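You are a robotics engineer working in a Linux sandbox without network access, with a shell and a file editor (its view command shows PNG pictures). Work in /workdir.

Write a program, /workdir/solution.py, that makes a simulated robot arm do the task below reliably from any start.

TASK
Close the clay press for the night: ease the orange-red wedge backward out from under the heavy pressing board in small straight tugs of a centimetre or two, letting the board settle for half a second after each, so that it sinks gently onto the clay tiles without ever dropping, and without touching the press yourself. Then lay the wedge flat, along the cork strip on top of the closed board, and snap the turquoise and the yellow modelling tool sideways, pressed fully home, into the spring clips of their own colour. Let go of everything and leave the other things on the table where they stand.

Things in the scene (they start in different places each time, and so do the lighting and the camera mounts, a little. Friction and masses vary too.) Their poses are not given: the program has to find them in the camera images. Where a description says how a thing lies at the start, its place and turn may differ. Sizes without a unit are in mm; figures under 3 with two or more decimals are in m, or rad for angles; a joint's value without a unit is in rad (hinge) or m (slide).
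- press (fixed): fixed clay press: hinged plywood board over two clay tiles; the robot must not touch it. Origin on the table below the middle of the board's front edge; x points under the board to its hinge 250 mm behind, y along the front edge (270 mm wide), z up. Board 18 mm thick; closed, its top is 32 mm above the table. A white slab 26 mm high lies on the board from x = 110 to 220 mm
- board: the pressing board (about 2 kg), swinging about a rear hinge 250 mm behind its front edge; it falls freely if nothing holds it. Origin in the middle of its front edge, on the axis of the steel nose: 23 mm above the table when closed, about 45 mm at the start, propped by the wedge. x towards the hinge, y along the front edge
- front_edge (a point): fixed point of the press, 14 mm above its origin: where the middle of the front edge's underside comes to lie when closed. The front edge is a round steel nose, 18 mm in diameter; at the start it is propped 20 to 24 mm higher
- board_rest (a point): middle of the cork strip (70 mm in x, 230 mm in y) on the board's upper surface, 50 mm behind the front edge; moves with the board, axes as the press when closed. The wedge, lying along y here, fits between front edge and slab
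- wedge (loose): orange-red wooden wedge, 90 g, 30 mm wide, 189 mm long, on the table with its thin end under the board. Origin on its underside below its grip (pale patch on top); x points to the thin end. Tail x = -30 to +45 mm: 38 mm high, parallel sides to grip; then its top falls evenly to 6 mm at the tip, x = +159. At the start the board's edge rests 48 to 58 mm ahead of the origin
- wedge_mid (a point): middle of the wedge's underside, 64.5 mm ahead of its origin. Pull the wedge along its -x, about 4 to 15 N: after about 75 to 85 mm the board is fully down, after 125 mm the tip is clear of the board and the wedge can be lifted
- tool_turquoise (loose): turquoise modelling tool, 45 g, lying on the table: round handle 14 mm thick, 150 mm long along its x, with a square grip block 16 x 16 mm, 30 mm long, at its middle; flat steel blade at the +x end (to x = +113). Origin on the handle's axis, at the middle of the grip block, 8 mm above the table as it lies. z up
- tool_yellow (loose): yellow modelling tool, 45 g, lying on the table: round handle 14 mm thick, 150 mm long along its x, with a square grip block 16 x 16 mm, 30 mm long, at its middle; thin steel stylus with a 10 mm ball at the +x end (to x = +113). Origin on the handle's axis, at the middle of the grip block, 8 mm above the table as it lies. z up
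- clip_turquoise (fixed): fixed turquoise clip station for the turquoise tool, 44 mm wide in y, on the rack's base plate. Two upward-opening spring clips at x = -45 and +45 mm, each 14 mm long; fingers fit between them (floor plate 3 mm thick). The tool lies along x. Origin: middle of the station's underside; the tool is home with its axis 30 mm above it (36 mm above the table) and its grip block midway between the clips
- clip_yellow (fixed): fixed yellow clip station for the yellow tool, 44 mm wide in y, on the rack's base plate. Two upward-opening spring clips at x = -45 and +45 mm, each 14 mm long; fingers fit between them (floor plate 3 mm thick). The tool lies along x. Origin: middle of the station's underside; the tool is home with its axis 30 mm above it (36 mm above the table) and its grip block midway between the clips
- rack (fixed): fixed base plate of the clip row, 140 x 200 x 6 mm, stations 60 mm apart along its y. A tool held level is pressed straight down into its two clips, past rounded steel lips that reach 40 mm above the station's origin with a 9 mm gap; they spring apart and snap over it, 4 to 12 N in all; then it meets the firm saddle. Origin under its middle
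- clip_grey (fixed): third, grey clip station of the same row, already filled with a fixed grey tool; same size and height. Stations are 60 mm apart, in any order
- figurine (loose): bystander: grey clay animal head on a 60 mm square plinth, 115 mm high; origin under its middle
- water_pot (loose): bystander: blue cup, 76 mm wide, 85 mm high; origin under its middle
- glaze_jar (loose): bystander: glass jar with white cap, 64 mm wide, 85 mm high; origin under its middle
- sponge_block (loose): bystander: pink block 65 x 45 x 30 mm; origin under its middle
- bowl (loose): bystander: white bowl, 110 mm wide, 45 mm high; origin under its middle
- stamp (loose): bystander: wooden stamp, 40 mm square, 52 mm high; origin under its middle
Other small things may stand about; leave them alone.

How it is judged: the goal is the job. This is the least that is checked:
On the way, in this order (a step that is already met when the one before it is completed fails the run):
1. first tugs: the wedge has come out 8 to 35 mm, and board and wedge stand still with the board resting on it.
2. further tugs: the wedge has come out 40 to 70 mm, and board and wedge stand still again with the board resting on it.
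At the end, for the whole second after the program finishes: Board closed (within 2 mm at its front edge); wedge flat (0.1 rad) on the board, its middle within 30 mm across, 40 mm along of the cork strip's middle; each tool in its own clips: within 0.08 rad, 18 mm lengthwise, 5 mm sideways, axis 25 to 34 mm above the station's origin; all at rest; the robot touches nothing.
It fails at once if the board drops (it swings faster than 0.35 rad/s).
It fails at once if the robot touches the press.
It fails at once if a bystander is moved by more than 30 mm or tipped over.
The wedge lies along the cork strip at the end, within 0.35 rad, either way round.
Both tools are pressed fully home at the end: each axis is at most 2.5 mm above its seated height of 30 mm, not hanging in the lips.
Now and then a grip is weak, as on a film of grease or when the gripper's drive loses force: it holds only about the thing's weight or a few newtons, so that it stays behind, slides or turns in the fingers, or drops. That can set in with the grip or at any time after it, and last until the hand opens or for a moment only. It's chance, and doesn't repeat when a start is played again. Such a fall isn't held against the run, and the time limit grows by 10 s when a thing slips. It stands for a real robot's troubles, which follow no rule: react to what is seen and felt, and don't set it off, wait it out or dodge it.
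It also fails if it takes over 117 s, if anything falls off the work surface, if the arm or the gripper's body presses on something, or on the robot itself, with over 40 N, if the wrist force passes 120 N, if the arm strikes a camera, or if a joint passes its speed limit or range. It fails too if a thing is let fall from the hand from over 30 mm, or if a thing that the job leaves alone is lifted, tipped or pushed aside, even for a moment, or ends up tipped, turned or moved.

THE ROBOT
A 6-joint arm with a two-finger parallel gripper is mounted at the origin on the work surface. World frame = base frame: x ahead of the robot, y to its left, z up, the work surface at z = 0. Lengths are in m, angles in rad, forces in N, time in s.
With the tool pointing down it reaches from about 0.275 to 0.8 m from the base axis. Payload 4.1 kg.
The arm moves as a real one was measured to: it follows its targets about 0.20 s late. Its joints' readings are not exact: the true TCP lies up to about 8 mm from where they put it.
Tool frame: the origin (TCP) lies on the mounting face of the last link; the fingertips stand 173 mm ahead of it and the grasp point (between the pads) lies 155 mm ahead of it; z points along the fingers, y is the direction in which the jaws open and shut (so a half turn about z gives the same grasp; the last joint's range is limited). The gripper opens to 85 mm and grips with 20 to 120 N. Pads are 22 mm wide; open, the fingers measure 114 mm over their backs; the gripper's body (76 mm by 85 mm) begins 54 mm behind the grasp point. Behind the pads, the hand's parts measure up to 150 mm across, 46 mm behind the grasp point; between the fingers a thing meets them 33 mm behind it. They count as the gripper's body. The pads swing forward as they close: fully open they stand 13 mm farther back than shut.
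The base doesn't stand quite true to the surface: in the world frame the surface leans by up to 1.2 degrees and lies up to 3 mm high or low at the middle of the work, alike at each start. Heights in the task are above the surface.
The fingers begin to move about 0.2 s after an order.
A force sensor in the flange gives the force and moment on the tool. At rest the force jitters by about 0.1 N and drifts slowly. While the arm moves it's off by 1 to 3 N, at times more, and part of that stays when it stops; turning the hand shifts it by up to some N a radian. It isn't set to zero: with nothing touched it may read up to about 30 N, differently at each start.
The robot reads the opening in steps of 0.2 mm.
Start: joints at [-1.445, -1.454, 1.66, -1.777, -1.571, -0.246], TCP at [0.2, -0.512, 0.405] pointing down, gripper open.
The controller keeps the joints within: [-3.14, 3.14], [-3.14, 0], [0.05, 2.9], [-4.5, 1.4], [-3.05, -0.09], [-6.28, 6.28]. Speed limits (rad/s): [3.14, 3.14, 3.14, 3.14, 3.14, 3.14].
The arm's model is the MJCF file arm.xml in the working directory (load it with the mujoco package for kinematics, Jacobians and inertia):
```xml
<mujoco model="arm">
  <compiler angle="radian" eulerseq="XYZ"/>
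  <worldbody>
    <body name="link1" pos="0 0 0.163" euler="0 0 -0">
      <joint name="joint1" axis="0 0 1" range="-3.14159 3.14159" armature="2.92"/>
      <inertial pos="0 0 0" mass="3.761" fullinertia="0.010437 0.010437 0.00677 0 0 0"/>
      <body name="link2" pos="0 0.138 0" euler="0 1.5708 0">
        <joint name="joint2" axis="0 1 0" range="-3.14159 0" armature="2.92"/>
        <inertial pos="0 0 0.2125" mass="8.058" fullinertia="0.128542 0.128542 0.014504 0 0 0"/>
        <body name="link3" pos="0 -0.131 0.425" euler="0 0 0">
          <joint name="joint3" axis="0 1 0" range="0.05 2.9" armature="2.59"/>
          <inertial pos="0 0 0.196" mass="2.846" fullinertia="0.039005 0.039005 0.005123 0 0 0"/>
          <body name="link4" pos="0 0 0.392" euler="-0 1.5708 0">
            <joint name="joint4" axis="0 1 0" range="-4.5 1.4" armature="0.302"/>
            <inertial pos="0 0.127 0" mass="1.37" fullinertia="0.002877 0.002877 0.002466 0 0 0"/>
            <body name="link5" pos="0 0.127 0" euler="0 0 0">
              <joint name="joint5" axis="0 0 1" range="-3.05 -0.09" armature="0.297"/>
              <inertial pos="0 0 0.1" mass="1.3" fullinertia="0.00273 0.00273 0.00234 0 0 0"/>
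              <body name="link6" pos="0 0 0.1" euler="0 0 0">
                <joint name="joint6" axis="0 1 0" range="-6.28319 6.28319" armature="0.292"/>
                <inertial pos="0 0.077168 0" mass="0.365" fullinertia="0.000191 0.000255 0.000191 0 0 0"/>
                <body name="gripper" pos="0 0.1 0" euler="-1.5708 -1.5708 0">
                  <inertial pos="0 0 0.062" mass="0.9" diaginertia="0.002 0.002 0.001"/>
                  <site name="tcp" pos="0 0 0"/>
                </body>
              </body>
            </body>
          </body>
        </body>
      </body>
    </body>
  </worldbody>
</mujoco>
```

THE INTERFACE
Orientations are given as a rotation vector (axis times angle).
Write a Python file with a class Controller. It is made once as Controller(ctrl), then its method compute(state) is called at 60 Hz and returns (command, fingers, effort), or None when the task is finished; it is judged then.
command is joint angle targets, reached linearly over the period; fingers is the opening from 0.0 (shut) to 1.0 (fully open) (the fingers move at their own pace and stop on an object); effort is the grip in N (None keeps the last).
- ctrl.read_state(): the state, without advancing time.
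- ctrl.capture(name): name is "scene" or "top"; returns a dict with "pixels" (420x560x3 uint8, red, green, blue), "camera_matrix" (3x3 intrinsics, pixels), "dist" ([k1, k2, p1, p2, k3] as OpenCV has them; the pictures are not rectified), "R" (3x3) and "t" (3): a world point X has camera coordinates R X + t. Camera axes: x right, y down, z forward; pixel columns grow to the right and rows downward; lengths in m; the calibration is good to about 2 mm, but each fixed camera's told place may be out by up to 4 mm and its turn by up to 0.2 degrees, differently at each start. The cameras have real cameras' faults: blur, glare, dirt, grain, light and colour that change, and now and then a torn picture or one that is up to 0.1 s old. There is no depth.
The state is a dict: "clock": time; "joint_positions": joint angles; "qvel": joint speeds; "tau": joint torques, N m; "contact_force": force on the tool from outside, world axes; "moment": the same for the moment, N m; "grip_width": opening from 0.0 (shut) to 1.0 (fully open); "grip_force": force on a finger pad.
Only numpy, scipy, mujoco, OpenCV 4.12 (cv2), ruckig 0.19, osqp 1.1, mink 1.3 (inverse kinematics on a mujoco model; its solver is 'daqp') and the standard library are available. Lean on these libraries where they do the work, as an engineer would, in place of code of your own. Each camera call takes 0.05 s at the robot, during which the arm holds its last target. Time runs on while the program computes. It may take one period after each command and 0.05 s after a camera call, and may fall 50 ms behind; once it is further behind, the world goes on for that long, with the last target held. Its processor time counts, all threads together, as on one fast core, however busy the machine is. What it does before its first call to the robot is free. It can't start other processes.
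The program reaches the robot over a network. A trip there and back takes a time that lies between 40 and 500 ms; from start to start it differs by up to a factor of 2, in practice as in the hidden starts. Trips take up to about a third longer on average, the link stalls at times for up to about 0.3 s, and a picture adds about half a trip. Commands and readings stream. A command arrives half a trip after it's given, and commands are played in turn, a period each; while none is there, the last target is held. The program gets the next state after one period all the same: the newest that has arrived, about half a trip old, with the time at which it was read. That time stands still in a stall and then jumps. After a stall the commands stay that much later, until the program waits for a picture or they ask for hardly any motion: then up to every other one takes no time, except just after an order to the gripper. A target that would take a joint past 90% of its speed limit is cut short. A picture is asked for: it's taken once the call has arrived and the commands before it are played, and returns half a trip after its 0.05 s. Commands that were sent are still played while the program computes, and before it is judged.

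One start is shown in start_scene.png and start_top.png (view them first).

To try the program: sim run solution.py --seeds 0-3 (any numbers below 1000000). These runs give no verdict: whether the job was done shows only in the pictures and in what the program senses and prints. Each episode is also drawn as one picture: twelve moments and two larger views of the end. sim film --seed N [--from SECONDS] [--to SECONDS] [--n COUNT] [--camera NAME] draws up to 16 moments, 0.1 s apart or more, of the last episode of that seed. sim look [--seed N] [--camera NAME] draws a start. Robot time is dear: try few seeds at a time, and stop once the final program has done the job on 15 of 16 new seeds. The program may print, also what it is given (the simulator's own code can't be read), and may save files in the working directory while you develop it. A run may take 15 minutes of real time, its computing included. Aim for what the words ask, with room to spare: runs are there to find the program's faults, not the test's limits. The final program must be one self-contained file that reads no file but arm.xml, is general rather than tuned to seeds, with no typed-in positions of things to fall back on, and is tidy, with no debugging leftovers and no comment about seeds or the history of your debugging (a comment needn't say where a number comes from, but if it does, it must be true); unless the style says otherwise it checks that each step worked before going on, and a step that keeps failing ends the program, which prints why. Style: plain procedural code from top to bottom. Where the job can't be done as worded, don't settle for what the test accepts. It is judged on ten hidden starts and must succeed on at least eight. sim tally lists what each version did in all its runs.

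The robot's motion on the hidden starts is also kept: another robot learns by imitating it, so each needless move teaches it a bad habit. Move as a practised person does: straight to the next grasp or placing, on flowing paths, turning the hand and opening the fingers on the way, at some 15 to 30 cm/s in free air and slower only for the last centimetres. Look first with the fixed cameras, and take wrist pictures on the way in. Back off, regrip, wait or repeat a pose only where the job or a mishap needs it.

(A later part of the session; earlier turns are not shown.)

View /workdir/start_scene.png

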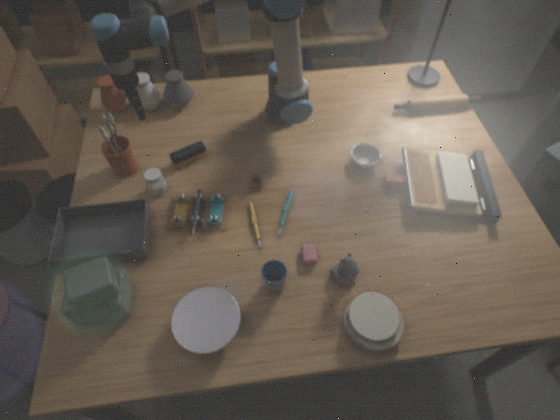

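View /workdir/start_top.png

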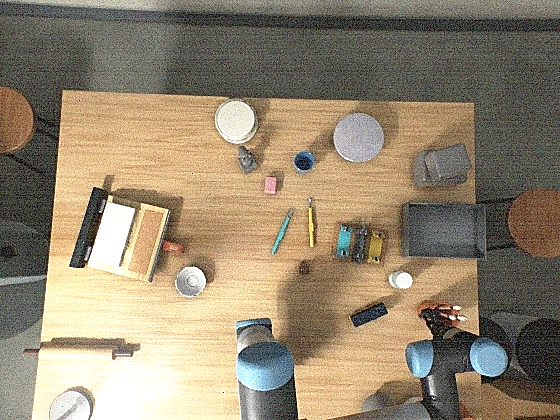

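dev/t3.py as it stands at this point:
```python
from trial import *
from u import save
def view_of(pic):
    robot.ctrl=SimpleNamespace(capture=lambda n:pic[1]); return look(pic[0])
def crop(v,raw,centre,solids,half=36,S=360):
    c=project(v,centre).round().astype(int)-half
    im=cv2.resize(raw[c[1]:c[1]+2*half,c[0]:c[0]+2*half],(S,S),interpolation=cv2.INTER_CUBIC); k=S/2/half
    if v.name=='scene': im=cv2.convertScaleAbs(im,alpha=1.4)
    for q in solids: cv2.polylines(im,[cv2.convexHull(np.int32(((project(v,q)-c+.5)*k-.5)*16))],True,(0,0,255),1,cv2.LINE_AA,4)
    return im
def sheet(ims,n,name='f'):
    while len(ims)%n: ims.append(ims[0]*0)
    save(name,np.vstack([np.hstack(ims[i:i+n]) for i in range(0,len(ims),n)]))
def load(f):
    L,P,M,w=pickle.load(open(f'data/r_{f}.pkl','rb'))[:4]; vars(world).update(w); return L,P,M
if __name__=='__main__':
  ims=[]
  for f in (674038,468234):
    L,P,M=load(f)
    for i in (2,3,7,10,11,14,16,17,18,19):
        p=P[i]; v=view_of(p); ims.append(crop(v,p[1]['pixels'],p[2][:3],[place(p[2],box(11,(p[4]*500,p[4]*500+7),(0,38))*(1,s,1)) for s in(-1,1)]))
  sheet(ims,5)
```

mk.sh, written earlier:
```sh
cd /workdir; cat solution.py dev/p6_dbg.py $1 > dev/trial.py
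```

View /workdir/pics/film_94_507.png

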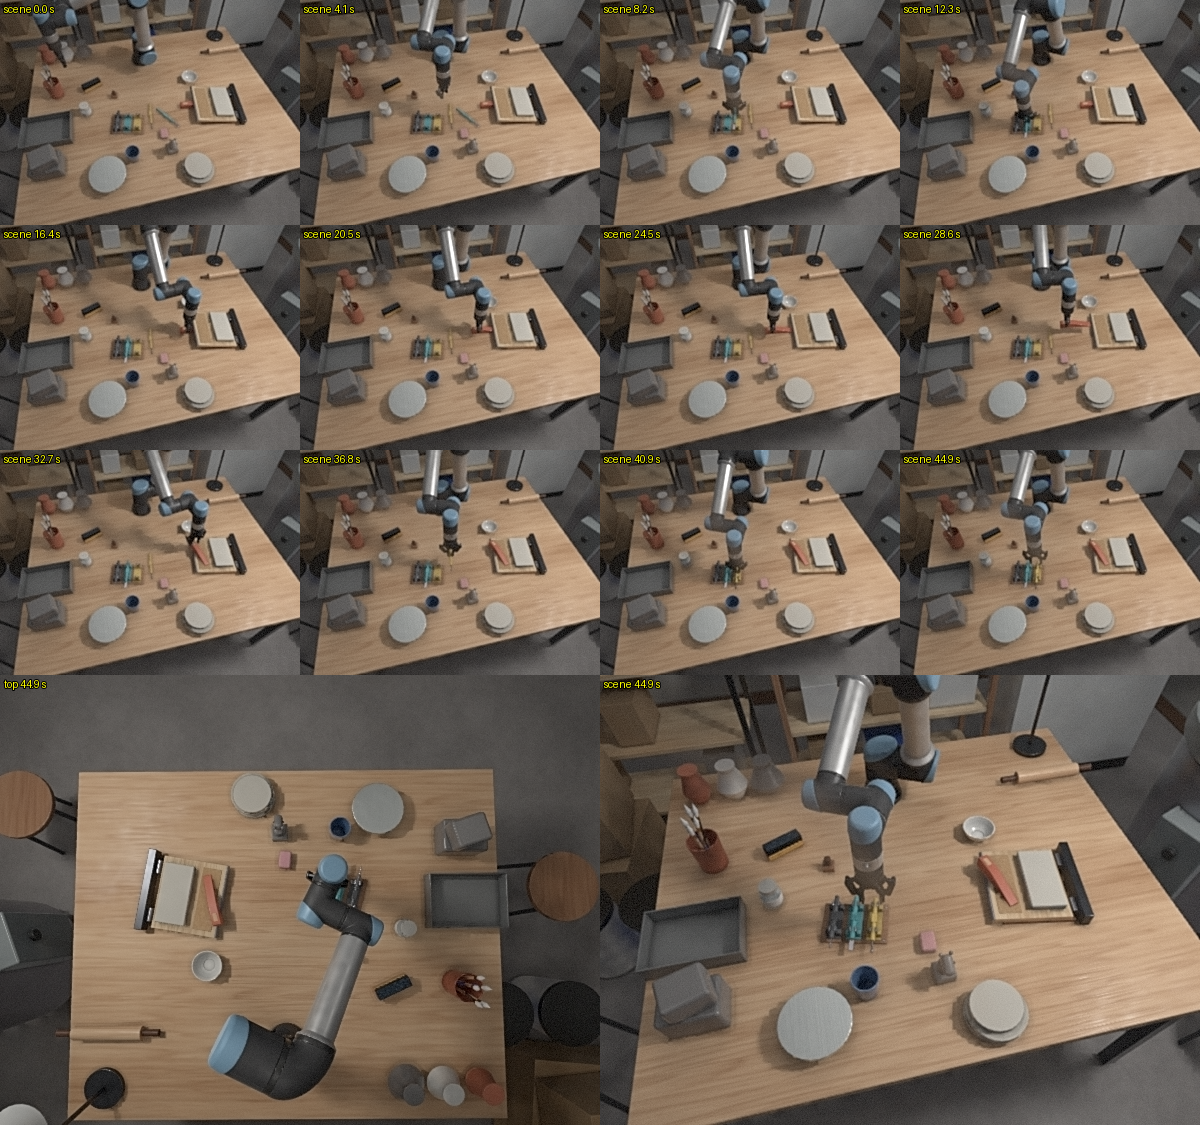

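```bash
cd /workdir; f=$(sim film --seed 507 --from 29 --to 32.75 --n 16 | awk '{print $2}'); python -c "
import cv2,numpy as np
c=cv2.imread('$f')
T=[c[r*225:(r+1)*225,k*300:(k+1)*300][60:130,150:240] for r in range(4) for k in range(4)]
T=[cv2.resize(t,None,fx=4,fy=4,interpolation=cv2.INTER_CUBIC) for t in T]
cv2.imwrite('pics/a0.png',np.vstack([np.hstack(T[i:i+4]) for i in range(0,16,4)]))
"; cat dev/faults.py dev/faults.json; cat dev/ed.py
```

View /workdir/pics/a0.png

```text

import json
FAULTS=json.load(open('dev/faults.json')); CNT={}; ACTIVE=[]
def _stack(g):
    o=[]
    while g is not None and hasattr(g,'gi_frame') and g.gi_frame: o.append(g.gi_frame); g=g.gi_yieldfrom
    return {f.f_code.co_name:f.f_locals for f in o}
B2=Controller
class Controller(B2):
    def compute(s,st):
        r=B2.compute(s,st)
        if r is None: return r
        S=_stack(s.steps); T=robot.target
        if FAULTS and not ACTIVE and FAULTS[0][0] in S and robot.opening==0 and eval(FAULTS[0][1],globals(),{**S[FAULTS[0][0]],'T':T}):
            f=FAULTS.pop(0); ACTIVE[:]=f[2:]; mark('INJECT',f)
        if ACTIVE:
            ACTIVE[1]-=DT; w=ACTIVE[0]
            if ACTIVE[1]<0 or robot.opening>0: ACTIVE.clear()
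            else: return r[0],w/85,r[2]
        return r
[["clip_tool","len(world.stowed)>1 and T[1]<world.rack[1]+.06",26,0.4]]
s=open('/workdir/solution.py').read()
def R(a,b):
    global s
    assert s.count(a)==1,(a,s.count(a)); s=s.replace(a,b); open('/workdir/solution.py','w').write(s)
def F(name,new):
    a=s.index('def %s('%name); b=s.index('\n\n\n',a); R(s[a:b],new.strip('\n'))
```

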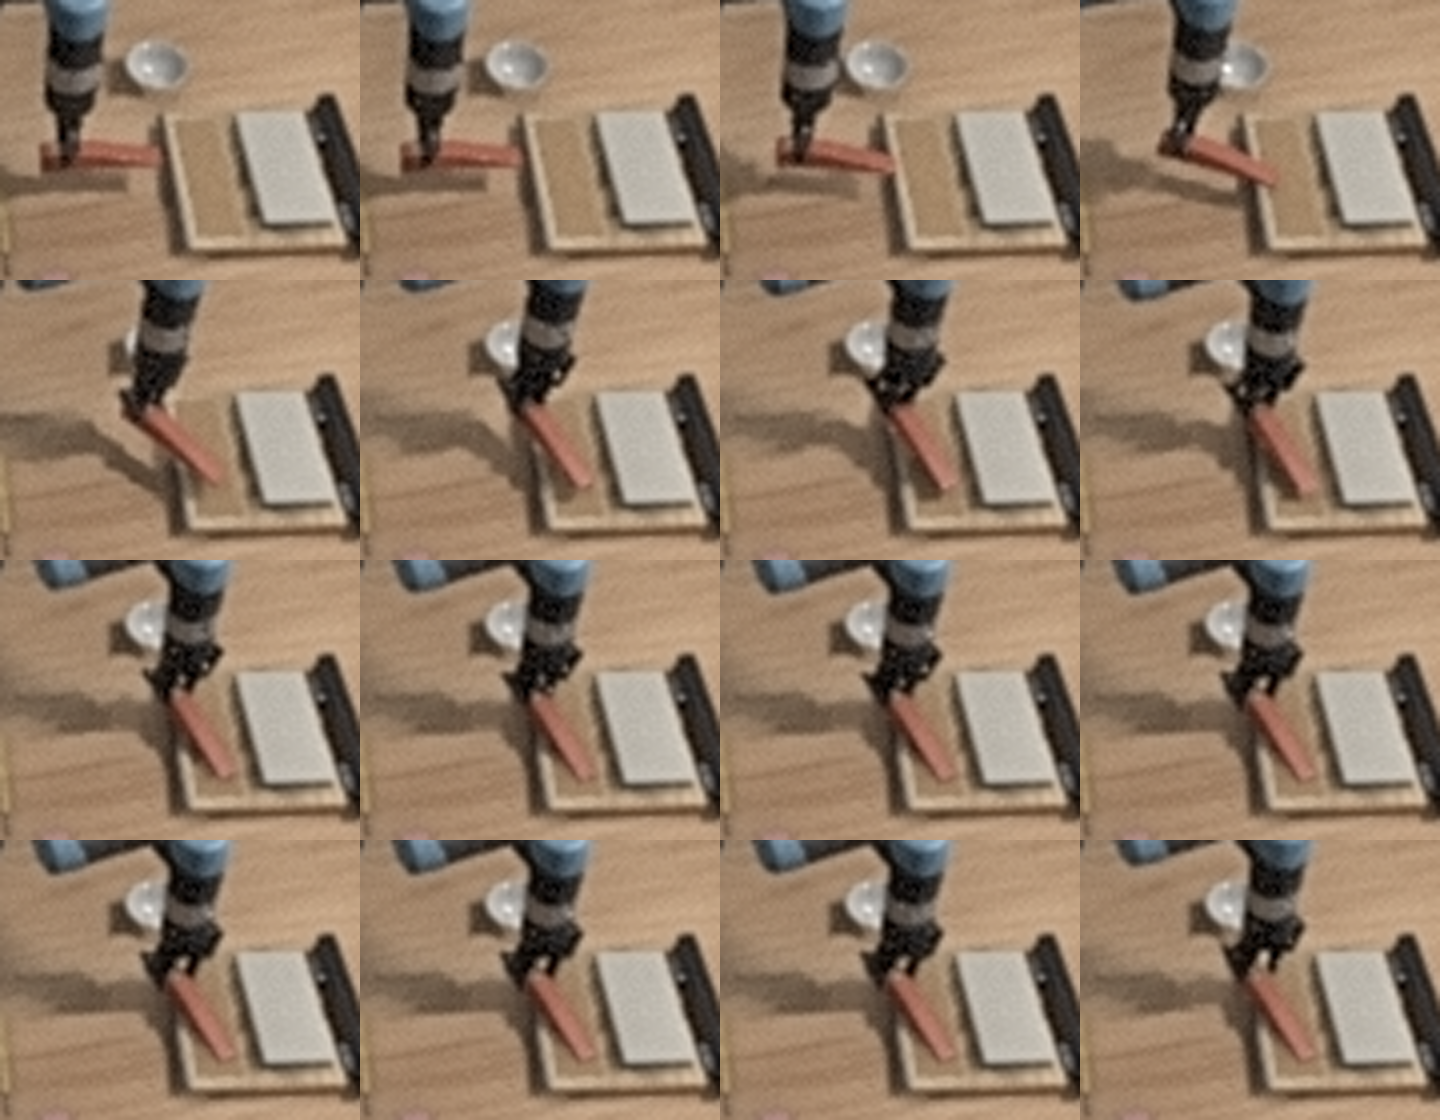

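```bash
cd /workdir; f=$(sim film --seed 507 --from 15 --to 32 --n 16 --camera top| awk '{print $2}'); python -c "
import cv2,numpy as np
c=cv2.imread('$f')
T=[c[r*225:(r+1)*225,k*300:(k+1)*300][80:150,60:150] for r in range(4) for k in range(4)]
T=[cv2.resize(t,None,fx=4,fy=4,interpolation=cv2.INTER_CUBIC) for t in T]
cv2.imwrite('pics/a0.png',np.vstack([np.hstack(T[i:i+4]) for i in range(0,16,4)]))
"; sim run dev/trial.py --seeds 507 | grep -v drawn
```

View /workdir/pics/a0.png

```text
seed 507: ran (45.1 s, 0.38 s of it while the program computed)
  peaks (forces smoothed over 0.04 s; joint_speed as a share of its limit): {'wrist_N': 31.08, 'joint_speed': 0.64}
  printed:
    The turquoise tool lies in the wedge's way; putting it away first.
    7.88   fit inspect_grip [-1.5  2.5  0. ] [0. 0.] [ 0.58 -0.14]
    7.88 inspect_grip [ 4.3 -8.2]
    11.89 press_home home lips 5.0 side 1.0 end F [-11.7   4.1  20.3] M [ 1.03  3.15 -0.07] dz -0.1
    26.81 ease_wedge_out [[2, 2, 2, 1, 1, 2, 0], [3, 3, 3, 3, 4, 4, 4]]
    28.35   fit carry_wedge [ 1.  -0.  -2.3] [ 0.    -0.049] [0.48 0.06]
    31.57   fit carry_wedge [-11.3 -16.9   0. ] [0. 0.] [0.46 0.31]
    31.57 carry_wedge True
    37.52   fit inspect_grip [-2.1  2.   0. ] [0. 0.] [ 0.59 -0.08]
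    37.52 inspect_grip [ 3.8 -1.8]
    41.39 press_home home lips 5.3 side 0.9 end F [-10.8   2.8  20.1] M [ 0.67  3.12 -0.03] dz -0.0
    Done.
    log data/r_444440.pkl
1 run
```

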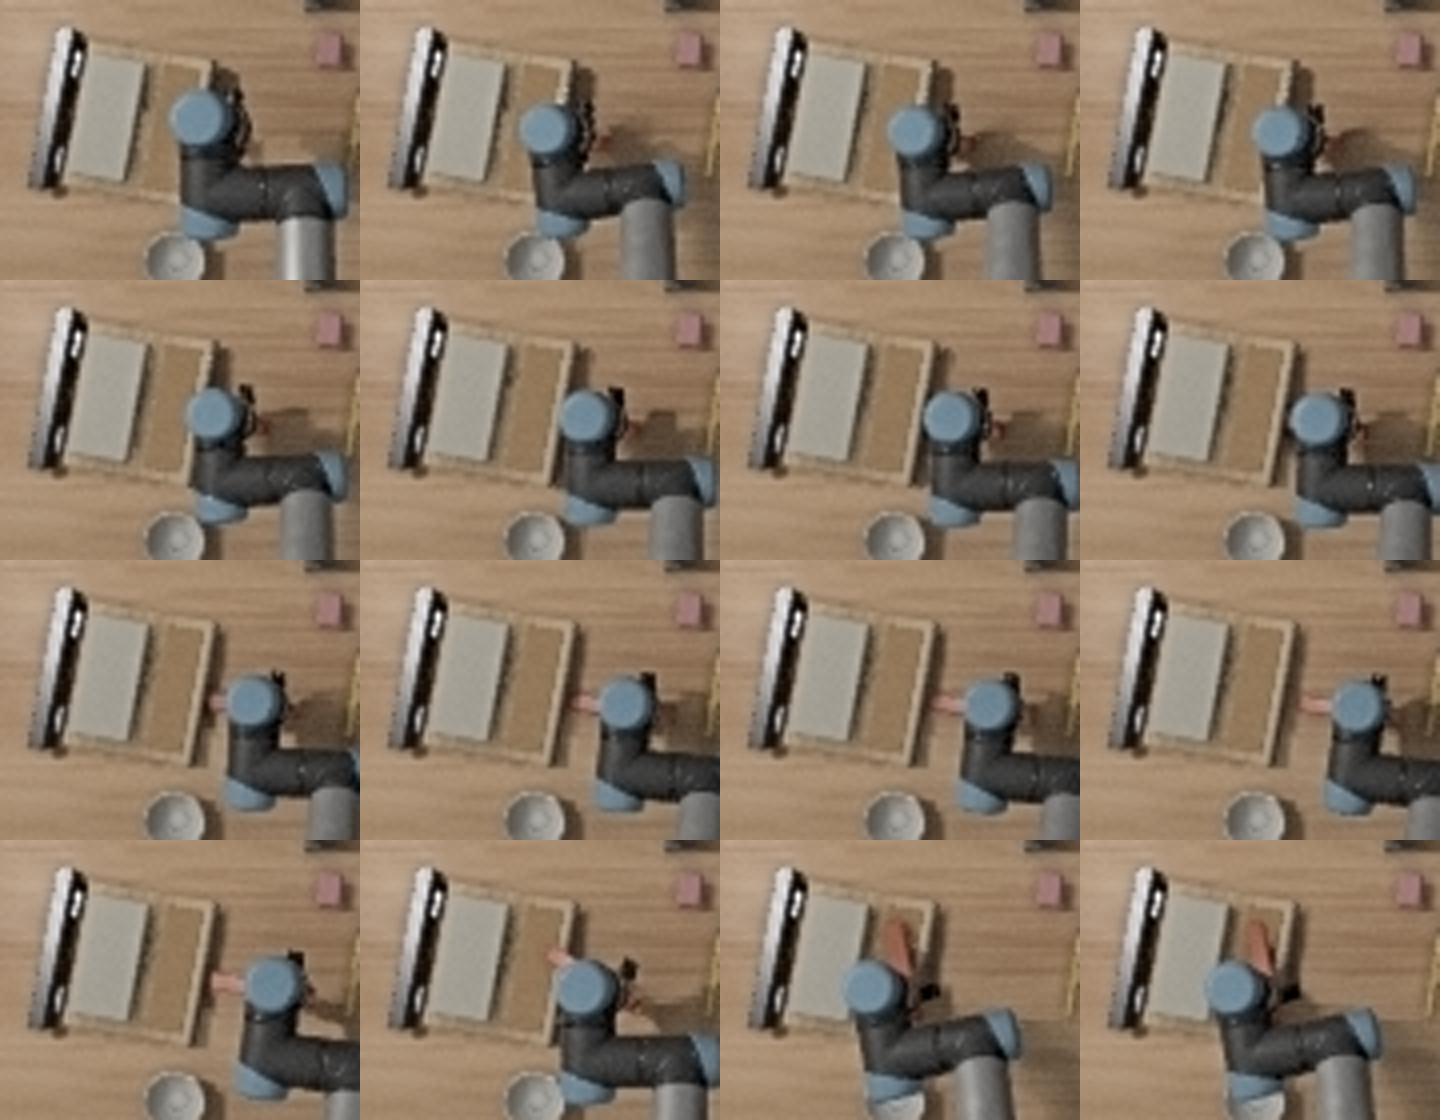

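```bash
cd /workdir; cat > dev/t22.py <<'E'
from t3 import *
import glob
L,P,M=load(444440)
print(cork(),shifted(cork(),-WEDGE_MID))
for r in L[(L[:,0]>28.2)&(L[:,0]<31.8)][::6]: print('%.2f'%r[0],(r[1:4]*1e3).round(),r[4].round(2),(r[5:8]*1e3).round(),r[8].round(2),r[9:12].round(1),(r[15]*1e3).round(1),r[16].round())
ims=[]
for p in P:
    if 27<p[3]<33: ims.append(crop(view_of(p),p[1]['pixels'],p[2][:3],[place(shifted(cork(),-WEDGE_MID),WEDGE[0][1]),place(cork(),box(115,35,0))],60,480))
e=cv2.imread(sorted(glob.glob('pics/film_1??_507.png'))[-1])[825:985,950:1110,::-1]
sheet(ims+[cv2.resize(e,(480,480))],3)
E
python dev/t22.py
```

View /workdir/pics/f.png

```text
[ 0.5219  0.2976  0.032  -0.1811  0.      0.    ] [ 0.4584  0.3092  0.032  -0.1811  0.      0.    ]
28.27 [483.  66.  85.] -4.89 [483.  66.  78.] 1.39 [14.   2.4  4.7] 29.2 44.0
28.74 [483.  66.  85.] -4.89 [483.  66.  85.] 1.39 [13.9  2.3  4. ] 29.2 44.0
28.85 [483.  67.  85.] -4.9 [483.  66.  85.] 1.39 [14.1  2.3  4.1] 29.2 44.0
28.95 [483.  72.  85.] -4.93 [483.  66.  85.] 1.39 [14.2  2.4  3.7] 29.2 44.0
29.03 [482.  82.  85.] -5.0 [483.  66.  85.] 1.39 [14.1  2.3  3.7] 29.2 44.0
29.15 [480.  99.  85.] -5.11 [483.  67.  85.] 1.39 [14.2  2.1  3.9] 29.2 44.0
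29.23 [478. 121.  85.] -5.25 [483.  67.  85.] 1.38 [13.8  1.6  4.1] 29.2 44.0
29.32 [476. 144.  85.] -5.4 [483.  71.  85.] 1.36 [13.8  0.5  5. ] 29.2 44.0
29.43 [474. 168.  85.] -5.55 [482.  79.  85.] 1.3 [14.1  0.1  5.8] 29.2 44.0
29.55 [472. 192.  85.] -5.71 [481.  97.  85.] 1.19 [14.5  1.   5.2] 29.2 44.0
29.65 [470. 216.  85.] -5.87 [479. 117.  85.] 1.06 [13.6  1.5  3.3] 29.2 44.0
29.72 [468. 240.  85.] -6.02 [478. 131.  85.] 0.97 [15.   0.8  3.4] 29.2 44.0
29.85 [466. 263.  85.] -6.17 [476. 162.  85.] 0.77 [14.1  1.   4.9] 29.2 44.0
29.94 [464. 283.  85.] -6.3 [474. 184.  85.] 0.63 [15.5  0.7  3.3] 29.2 44.0
30.04 [463. 298.  85.] -6.39 [472. 208.  85.] 0.47 [14.6  0.9  4.3] 29.2 44.0
30.15 [463. 305.  83.] -6.44 [470. 231.  85.] 0.33 [13.6  2.8  5.5] 29.2 44.0
30.22 [462. 308.  78.] -6.46 [470. 240.  85.] 0.28 [14.8  2.5  5.5] 29.2 44.0
30.34 [462. 308.  70.] -6.46 [470. 249.  85.] 0.23 [14.8  2.5  4.4] 29.2 44.0
30.43 [462. 308.  63.] -6.46 [470. 252.  85.] 0.22 [15.1  2.2  4.1] 29.2 44.0
30.53 [462. 308.  60.] -6.46 [470. 255.  83.] 0.21 [14.1  2.   4.5] 29.2 44.0
30.62 [462. 308.  57.] -6.46 [471. 256.  80.] 0.2 [14.7  1.3  4.9] 29.2 44.0
30.73 [462. 308.  55.] -6.46 [470. 257.  73.] 0.2 [14.5  1.9  5. ] 29.2 44.0
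30.84 [462. 308.  52.] -6.46 [470. 257.  66.] 0.2 [14.3  2.   5.3] 29.2 44.0
30.94 [462. 308.  52.] -6.46 [470. 257.  62.] 0.2 [15.   2.7  5.3] 29.2 44.0
31.04 [462. 308.  52.] -6.46 [470. 257.  59.] 0.2 [14.7  2.3  4.9] 29.2 44.0
31.14 [462. 308.  52.] -6.46 [470. 257.  56.] 0.2 [15.2  2.   5.3] 29.2 44.0
31.23 [462. 308.  52.] -6.46 [470. 257.  54.] 0.2 [14.3  2.3  5.7] 29.2 44.0
31.33 [462. 308.  52.] -6.46 [470. 257.  53.] 0.2 [14.6  1.9  6. ] 29.2 45.0
31.42 [462. 308.  52.] -6.46 [470. 257.  53.] 0.2 [14.3  2.3  5.9] 29.2 45.0
31.52 [462. 308.  52.] -6.46 [470. 257.  52.] 0.2 [14.5  2.6  5.7] 30.5 2.0
```

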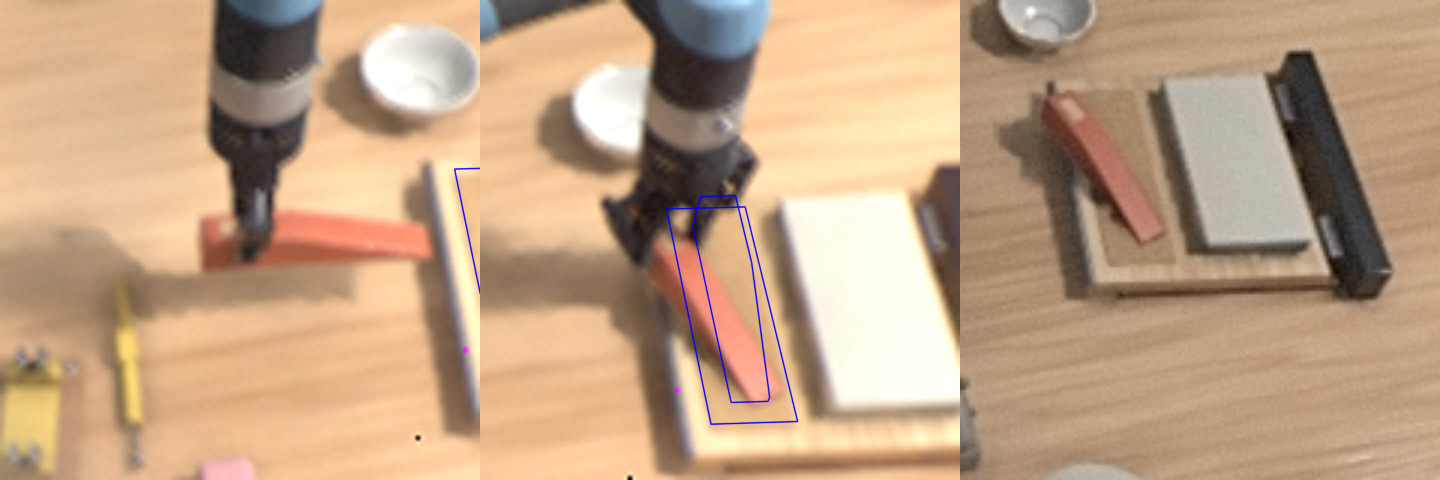

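```bash
cd /workdir/dev; cp ../solution.py v21.py; cat > e1.py <<'E'
from ed import *
R('''TRIES = 5
''','''MAX_YAW = 4.2                  # keeps the last joint well inside its range all over the table
TRIES = 5
''')
R('''    robot.target = target
    return robot.joints.q''','''    if np.linalg.norm(robot.task.compute_error(robot.joints)[:3]) > 5 * MM:
        raise Failure(f"the arm cannot reach {target[:4].round(2)}")
    robot.target = target
    return robot.joints.q''')
F('nearest_grasp','''
def nearest_yaw(yaw, period=2 * np.pi):
    """Of the hand's yaws that are whole periods from this one, the nearest that does not wind up the wrist."""
    yaw = robot.target[YAW] + wrap(yaw - robot.target[YAW], period)
    return yaw - np.copysign(period, yaw) if abs(yaw) > MAX_YAW else yaw


def nearest_grasp(goal):
    """Of a grasp and its half turn, the handier one."""
    yaw = nearest_yaw(goal[YAW], np.pi)
    return pose(*goal[:3], yaw, goal[PITCH] * np.cos(yaw - goal[YAW]))
''')
R('''        goal = pose(*place(rest, fingers + (-slid, 0, 1.2 * MM)), source[YAW] + wrap(rest[YAW] - world.wedge[YAW]))
''','''        goal = pose(*place(rest, fingers + (-slid, 0, 1.2 * MM)),
                    nearest_yaw(source[YAW] + rest[YAW] - world.wedge[YAW]))
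''')
R('robot.target[YAW] + wrap(seat[YAW] - tool[YAW]))','nearest_yaw(robot.target[YAW] + seat[YAW] - tool[YAW]))')
R('spot[YAW] = home[YAW] + wrap(spot[YAW] - seat[YAW])','spot[YAW] = nearest_yaw(home[YAW] + spot[YAW] - seat[YAW])')
R('WEDGE, [rest], (X, Y), WEDGE_CHANNELS','WEDGE, [rest], (X, Y, YAW), WEDGE_CHANNELS')
R('''    return min(local(expected, seen[:3])[X], TUG + 2 * MM) if shows(colours, "orange") else 0
''','''    behind, aside, _ = local(expected, seen[:3])
    faintly = shows(colours, "slope") and behind > 0 and abs(aside) < 8 * MM   # haze can wash out its shaded side
    return min(behind, TUG + 2 * MM) if shows(colours, "orange") or faintly else 0


def find_wedge_in_lane(back):
    """How far out the wedge has come, as both cameras see it with the hand out of the way."""
    seen, colours = fit([look(name) for name in CAMERAS], WEDGE, lane(back), (X, Y), WEDGE_CHANNELS, [board_solid()])
    if not shows(colours, "orange", "wedge top"):
        raise Failure("cannot find the wedge again")
    return max(-local(world.wedge, seen[:3])[X], 0)


def tug(grasp):
    """Draw the gripped wedge to this pose of the hand, barely off the table, and let the board settle."""
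    yield from move((grasp + pose(z=0.7 * MM), 0.05, 0))
    yield from hold(0.5)
''')
R('''    for attempt in range(TRIES):
        grasp = nearest_grasp(shifted(world.wedge, *WEDGE_GRIP))
        yield from move(*([(grasp + out * back, 0.08, 0)] if attempt else arch(grasp)))
''','''    for _ in range(TRIES):
        grasp = nearest_grasp(shifted(world.wedge, *WEDGE_GRIP))
        astride = robot.target[Z] < BOARD_TOP
        yield from move(*([(grasp + out * back, 0.08, 0)] if astride else arch(grasp + out * back)))
''')
R('''            yield from move((grasp + out * back + pose(z=0.7 * MM), 0.05, 0))   # barely off the table
            yield from hold(0.5)
''','''            yield from tug(grasp + out * back)
''')
R('''        yield from release(WEDGE_LOOSE)
    raise Failure("the wedge keeps slipping out of the fingers")
''','''        lost = not holding(WEDGE_WIDTH)
        yield from release(WEDGE_LOOSE)
        if lost:
            yield from stand_back()
            out = find_wedge_in_lane(back)
    raise Failure("the wedge keeps slipping out of the fingers")


def draw_tip_clear():
    """Tug on if the wedge, gripped anew on the table, still has its tip under the board's nose."""
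    x, y, _ = local(at_height(world.board, 0), place(world.wedge, WEDGE_TIP))
    if world.wedge[Z] or world.wedge[PITCH] or x < -18 * MM or abs(y) > 150 * MM:
        return
    pull = x + 25 * MM
    grasp, back = robot.target, shifted(world.wedge, -1) - world.wedge
    for out in np.linspace(0, pull, int(pull / TUG) + 2)[1:]:
        yield from tug(grasp + out * back)
    world.wedge = world.wedge + pull * back
''')
R('''WEDGE_WIDTH = 30 * MM
''','''WEDGE_TIP = (159 * MM, 0, 0)
WEDGE_WIDTH = 30 * MM
''')
R('tip = place(seen, (159 * MM, 0, 0))','tip = place(seen, WEDGE_TIP)')
R('pose(yaw=-slant / (159 * MM))','pose(yaw=-slant / WEDGE_TIP[X])')
R('''        yield from grip(WEDGE_WIDTH, WEDGE_EFFORT)
''','''        if (yield from grip(WEDGE_WIDTH, WEDGE_EFFORT)):
            yield from draw_tip_clear()
''')
E
python e1.py; cd ..; python -m pyflakes solution.py; awk 'length>120' solution.py; sh dev/mk.sh
cat > dev/t23.py <<'E'
from t3 import *
import glob,time
Base(None)
for f in [g[7:-4] for g in sorted(glob.glob('data/r_??????.pkl'))]:
    L,P,M=load(f); o=[]
    robot.joints.update(np.array([-1.445,-1.454,1.66,-1.777,-1.571,-.246])); e=0;q6=0;t=time.process_time()
    try:
        for r in L[::2]:
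            command(pose(*r[1:5])); e=max(e,np.linalg.norm(robot.task.compute_error(robot.joints)[:3])); q6=max(q6,abs(robot.joints.q[5]))
    except Failure as x: o.append(str(x))
    o+=['ik %.3fmm q6 %.1f yaw %.1f..%.1f %.2fms'%(e*1e3,q6,L[:,4].min(),L[:,4].max(),(time.process_time()-t)/len(L)*2e3)]
    for p in [p for p in P[2:] if abs(p[2][2]-.052)<.003 and p[4]>.03][:1]:
        robot.target=p[2]; robot.state={'grip_width':p[4]/STROKE}; rest=shifted(cork(),-WEDGE_MID)
        s,c=fit([view_of(p)],WEDGE,[rest],(X,Y,YAW),WEDGE_CHANNELS,hand_solids())
        o+=[(local(cork(),shifted(s,WEDGE_MID)[:3])*1e3).round()[:2],round((s-rest)[3],2),shows(c,'orange','slope') and on_cork(s)]
    g=[p for p in P[2:] if abs(p[2][2]-.0187)<3e-4 and abs(p[4]-.03)<.004]
    if g:
        world.wedge=shifted(pose(*g[0][2][:2],0,world.board[3]),.014); robot.ctrl=SimpleNamespace(capture=lambda n:[p for p in P if p[0]==n][0][1])
        o+=['lane %.1f'%(1e3*find_wedge_in_lane(shifted(world.wedge,-1)-world.wedge))]
    print(f,*o)
E
python dev/t23.py
```

```text
349625 ik 0.000mm q6 3.7 yaw -3.3..-1.2 1.38ms [ 8. -7.] 0.05 True lane 0.0
410028 ik 0.000mm q6 3.6 yaw -3.3..-1.2 1.36ms [ 3. -9.] 0.0 True lane 0.0
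429886 ik 0.000mm q6 3.8 yaw -3.6..-1.2 1.44ms [  9. -13.] -0.0 True lane 0.0
444440 the arm cannot reach [ 0.47  0.26  0.08 -6.12] ik 1.896mm q6 6.3 yaw -6.5..-1.2 0.93ms [  5. -27.] 0.42 False lane 0.0
468234 ik 0.000mm q6 3.5 yaw -3.2..-1.2 1.42ms [ 1. -4.] 0.03 True lane 0.0
482965 ik 0.000mm q6 3.6 yaw -3.6..-1.2 1.44ms [-0. -2.] 0.04 True lane 0.0
486409 ik 0.000mm q6 3.9 yaw -3.5..-1.2 1.44ms [3. 0.] 0.07 True lane 0.0
489147 ik 0.000mm q6 3.4 yaw -3.3..-1.2 1.61ms [ 5. -7.] -0.0 True lane 0.0
508723 ik 0.000mm q6 3.8 yaw -3.3..-1.2 1.19ms [13. -4.] 0.1 True lane 0.0
554790 ik 0.000mm q6 1.8 yaw -1.2..1.6 1.51ms [ 2. -6.] 0.01 True lane 0.0
555189 ik 0.000mm q6 1.5 yaw -1.2..1.4 1.41ms [  9. -11.] 0.08 True lane 0.0
578539 ik 0.000mm q6 1.6 yaw -1.2..1.3 1.45ms [  3. -11.] 0.02 True lane 0.0
586193 ik 0.000mm q6 3.9 yaw -3.5..-1.2 1.59ms [ 3. -8.] 0.02 True lane 0.0
597155 ik 0.000mm q6 1.4 yaw -1.2..1.3 1.30ms [  5. -11.] -0.04 True lane 0.0
613139 ik 0.000mm q6 3.8 yaw -3.4..-1.2 1.40ms [ 2. -1.] 0.1 True lane 0.0
627855 ik 0.000mm q6 1.5 yaw -1.2..1.5 1.86ms [  9. -10.] -0.01 True lane 0.0
674038 ik 0.000mm q6 3.9 yaw -3.5..-1.2 1.75ms [ 3. -5.] -0.01 True lane 0.0
677648 ik 0.000mm q6 1.4 yaw -1.2..1.4 1.17ms [ 3. -5.] -0.0 True lane 0.0
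679395 ik 0.000mm q6 3.8 yaw -3.8..-1.2 1.60ms [ 4. -8.] 0.01 True lane 0.0
702671 ik 0.000mm q6 3.7 yaw -3.5..-1.2 1.14ms [15. -8.] 0.01 True lane 0.0
741742 ik 0.000mm q6 3.8 yaw -3.4..-1.2 1.60ms [ 7. -5.] 0.07 True lane 0.0
780433 ik 0.000mm q6 0.5 yaw -1.2..0.0 1.36ms
787388 ik 0.000mm q6 1.6 yaw -1.2..1.3 1.20ms [ 6. -5.] 0.02 True lane 0.0
817953 ik 0.000mm q6 1.6 yaw -1.2..1.3 1.14ms [ 0. -4.] 0.03 True lane 0.0
922539 ik 0.000mm q6 3.9 yaw -3.4..-1.2 1.64ms [  1. -10.] 0.04 True lane 0.0
```

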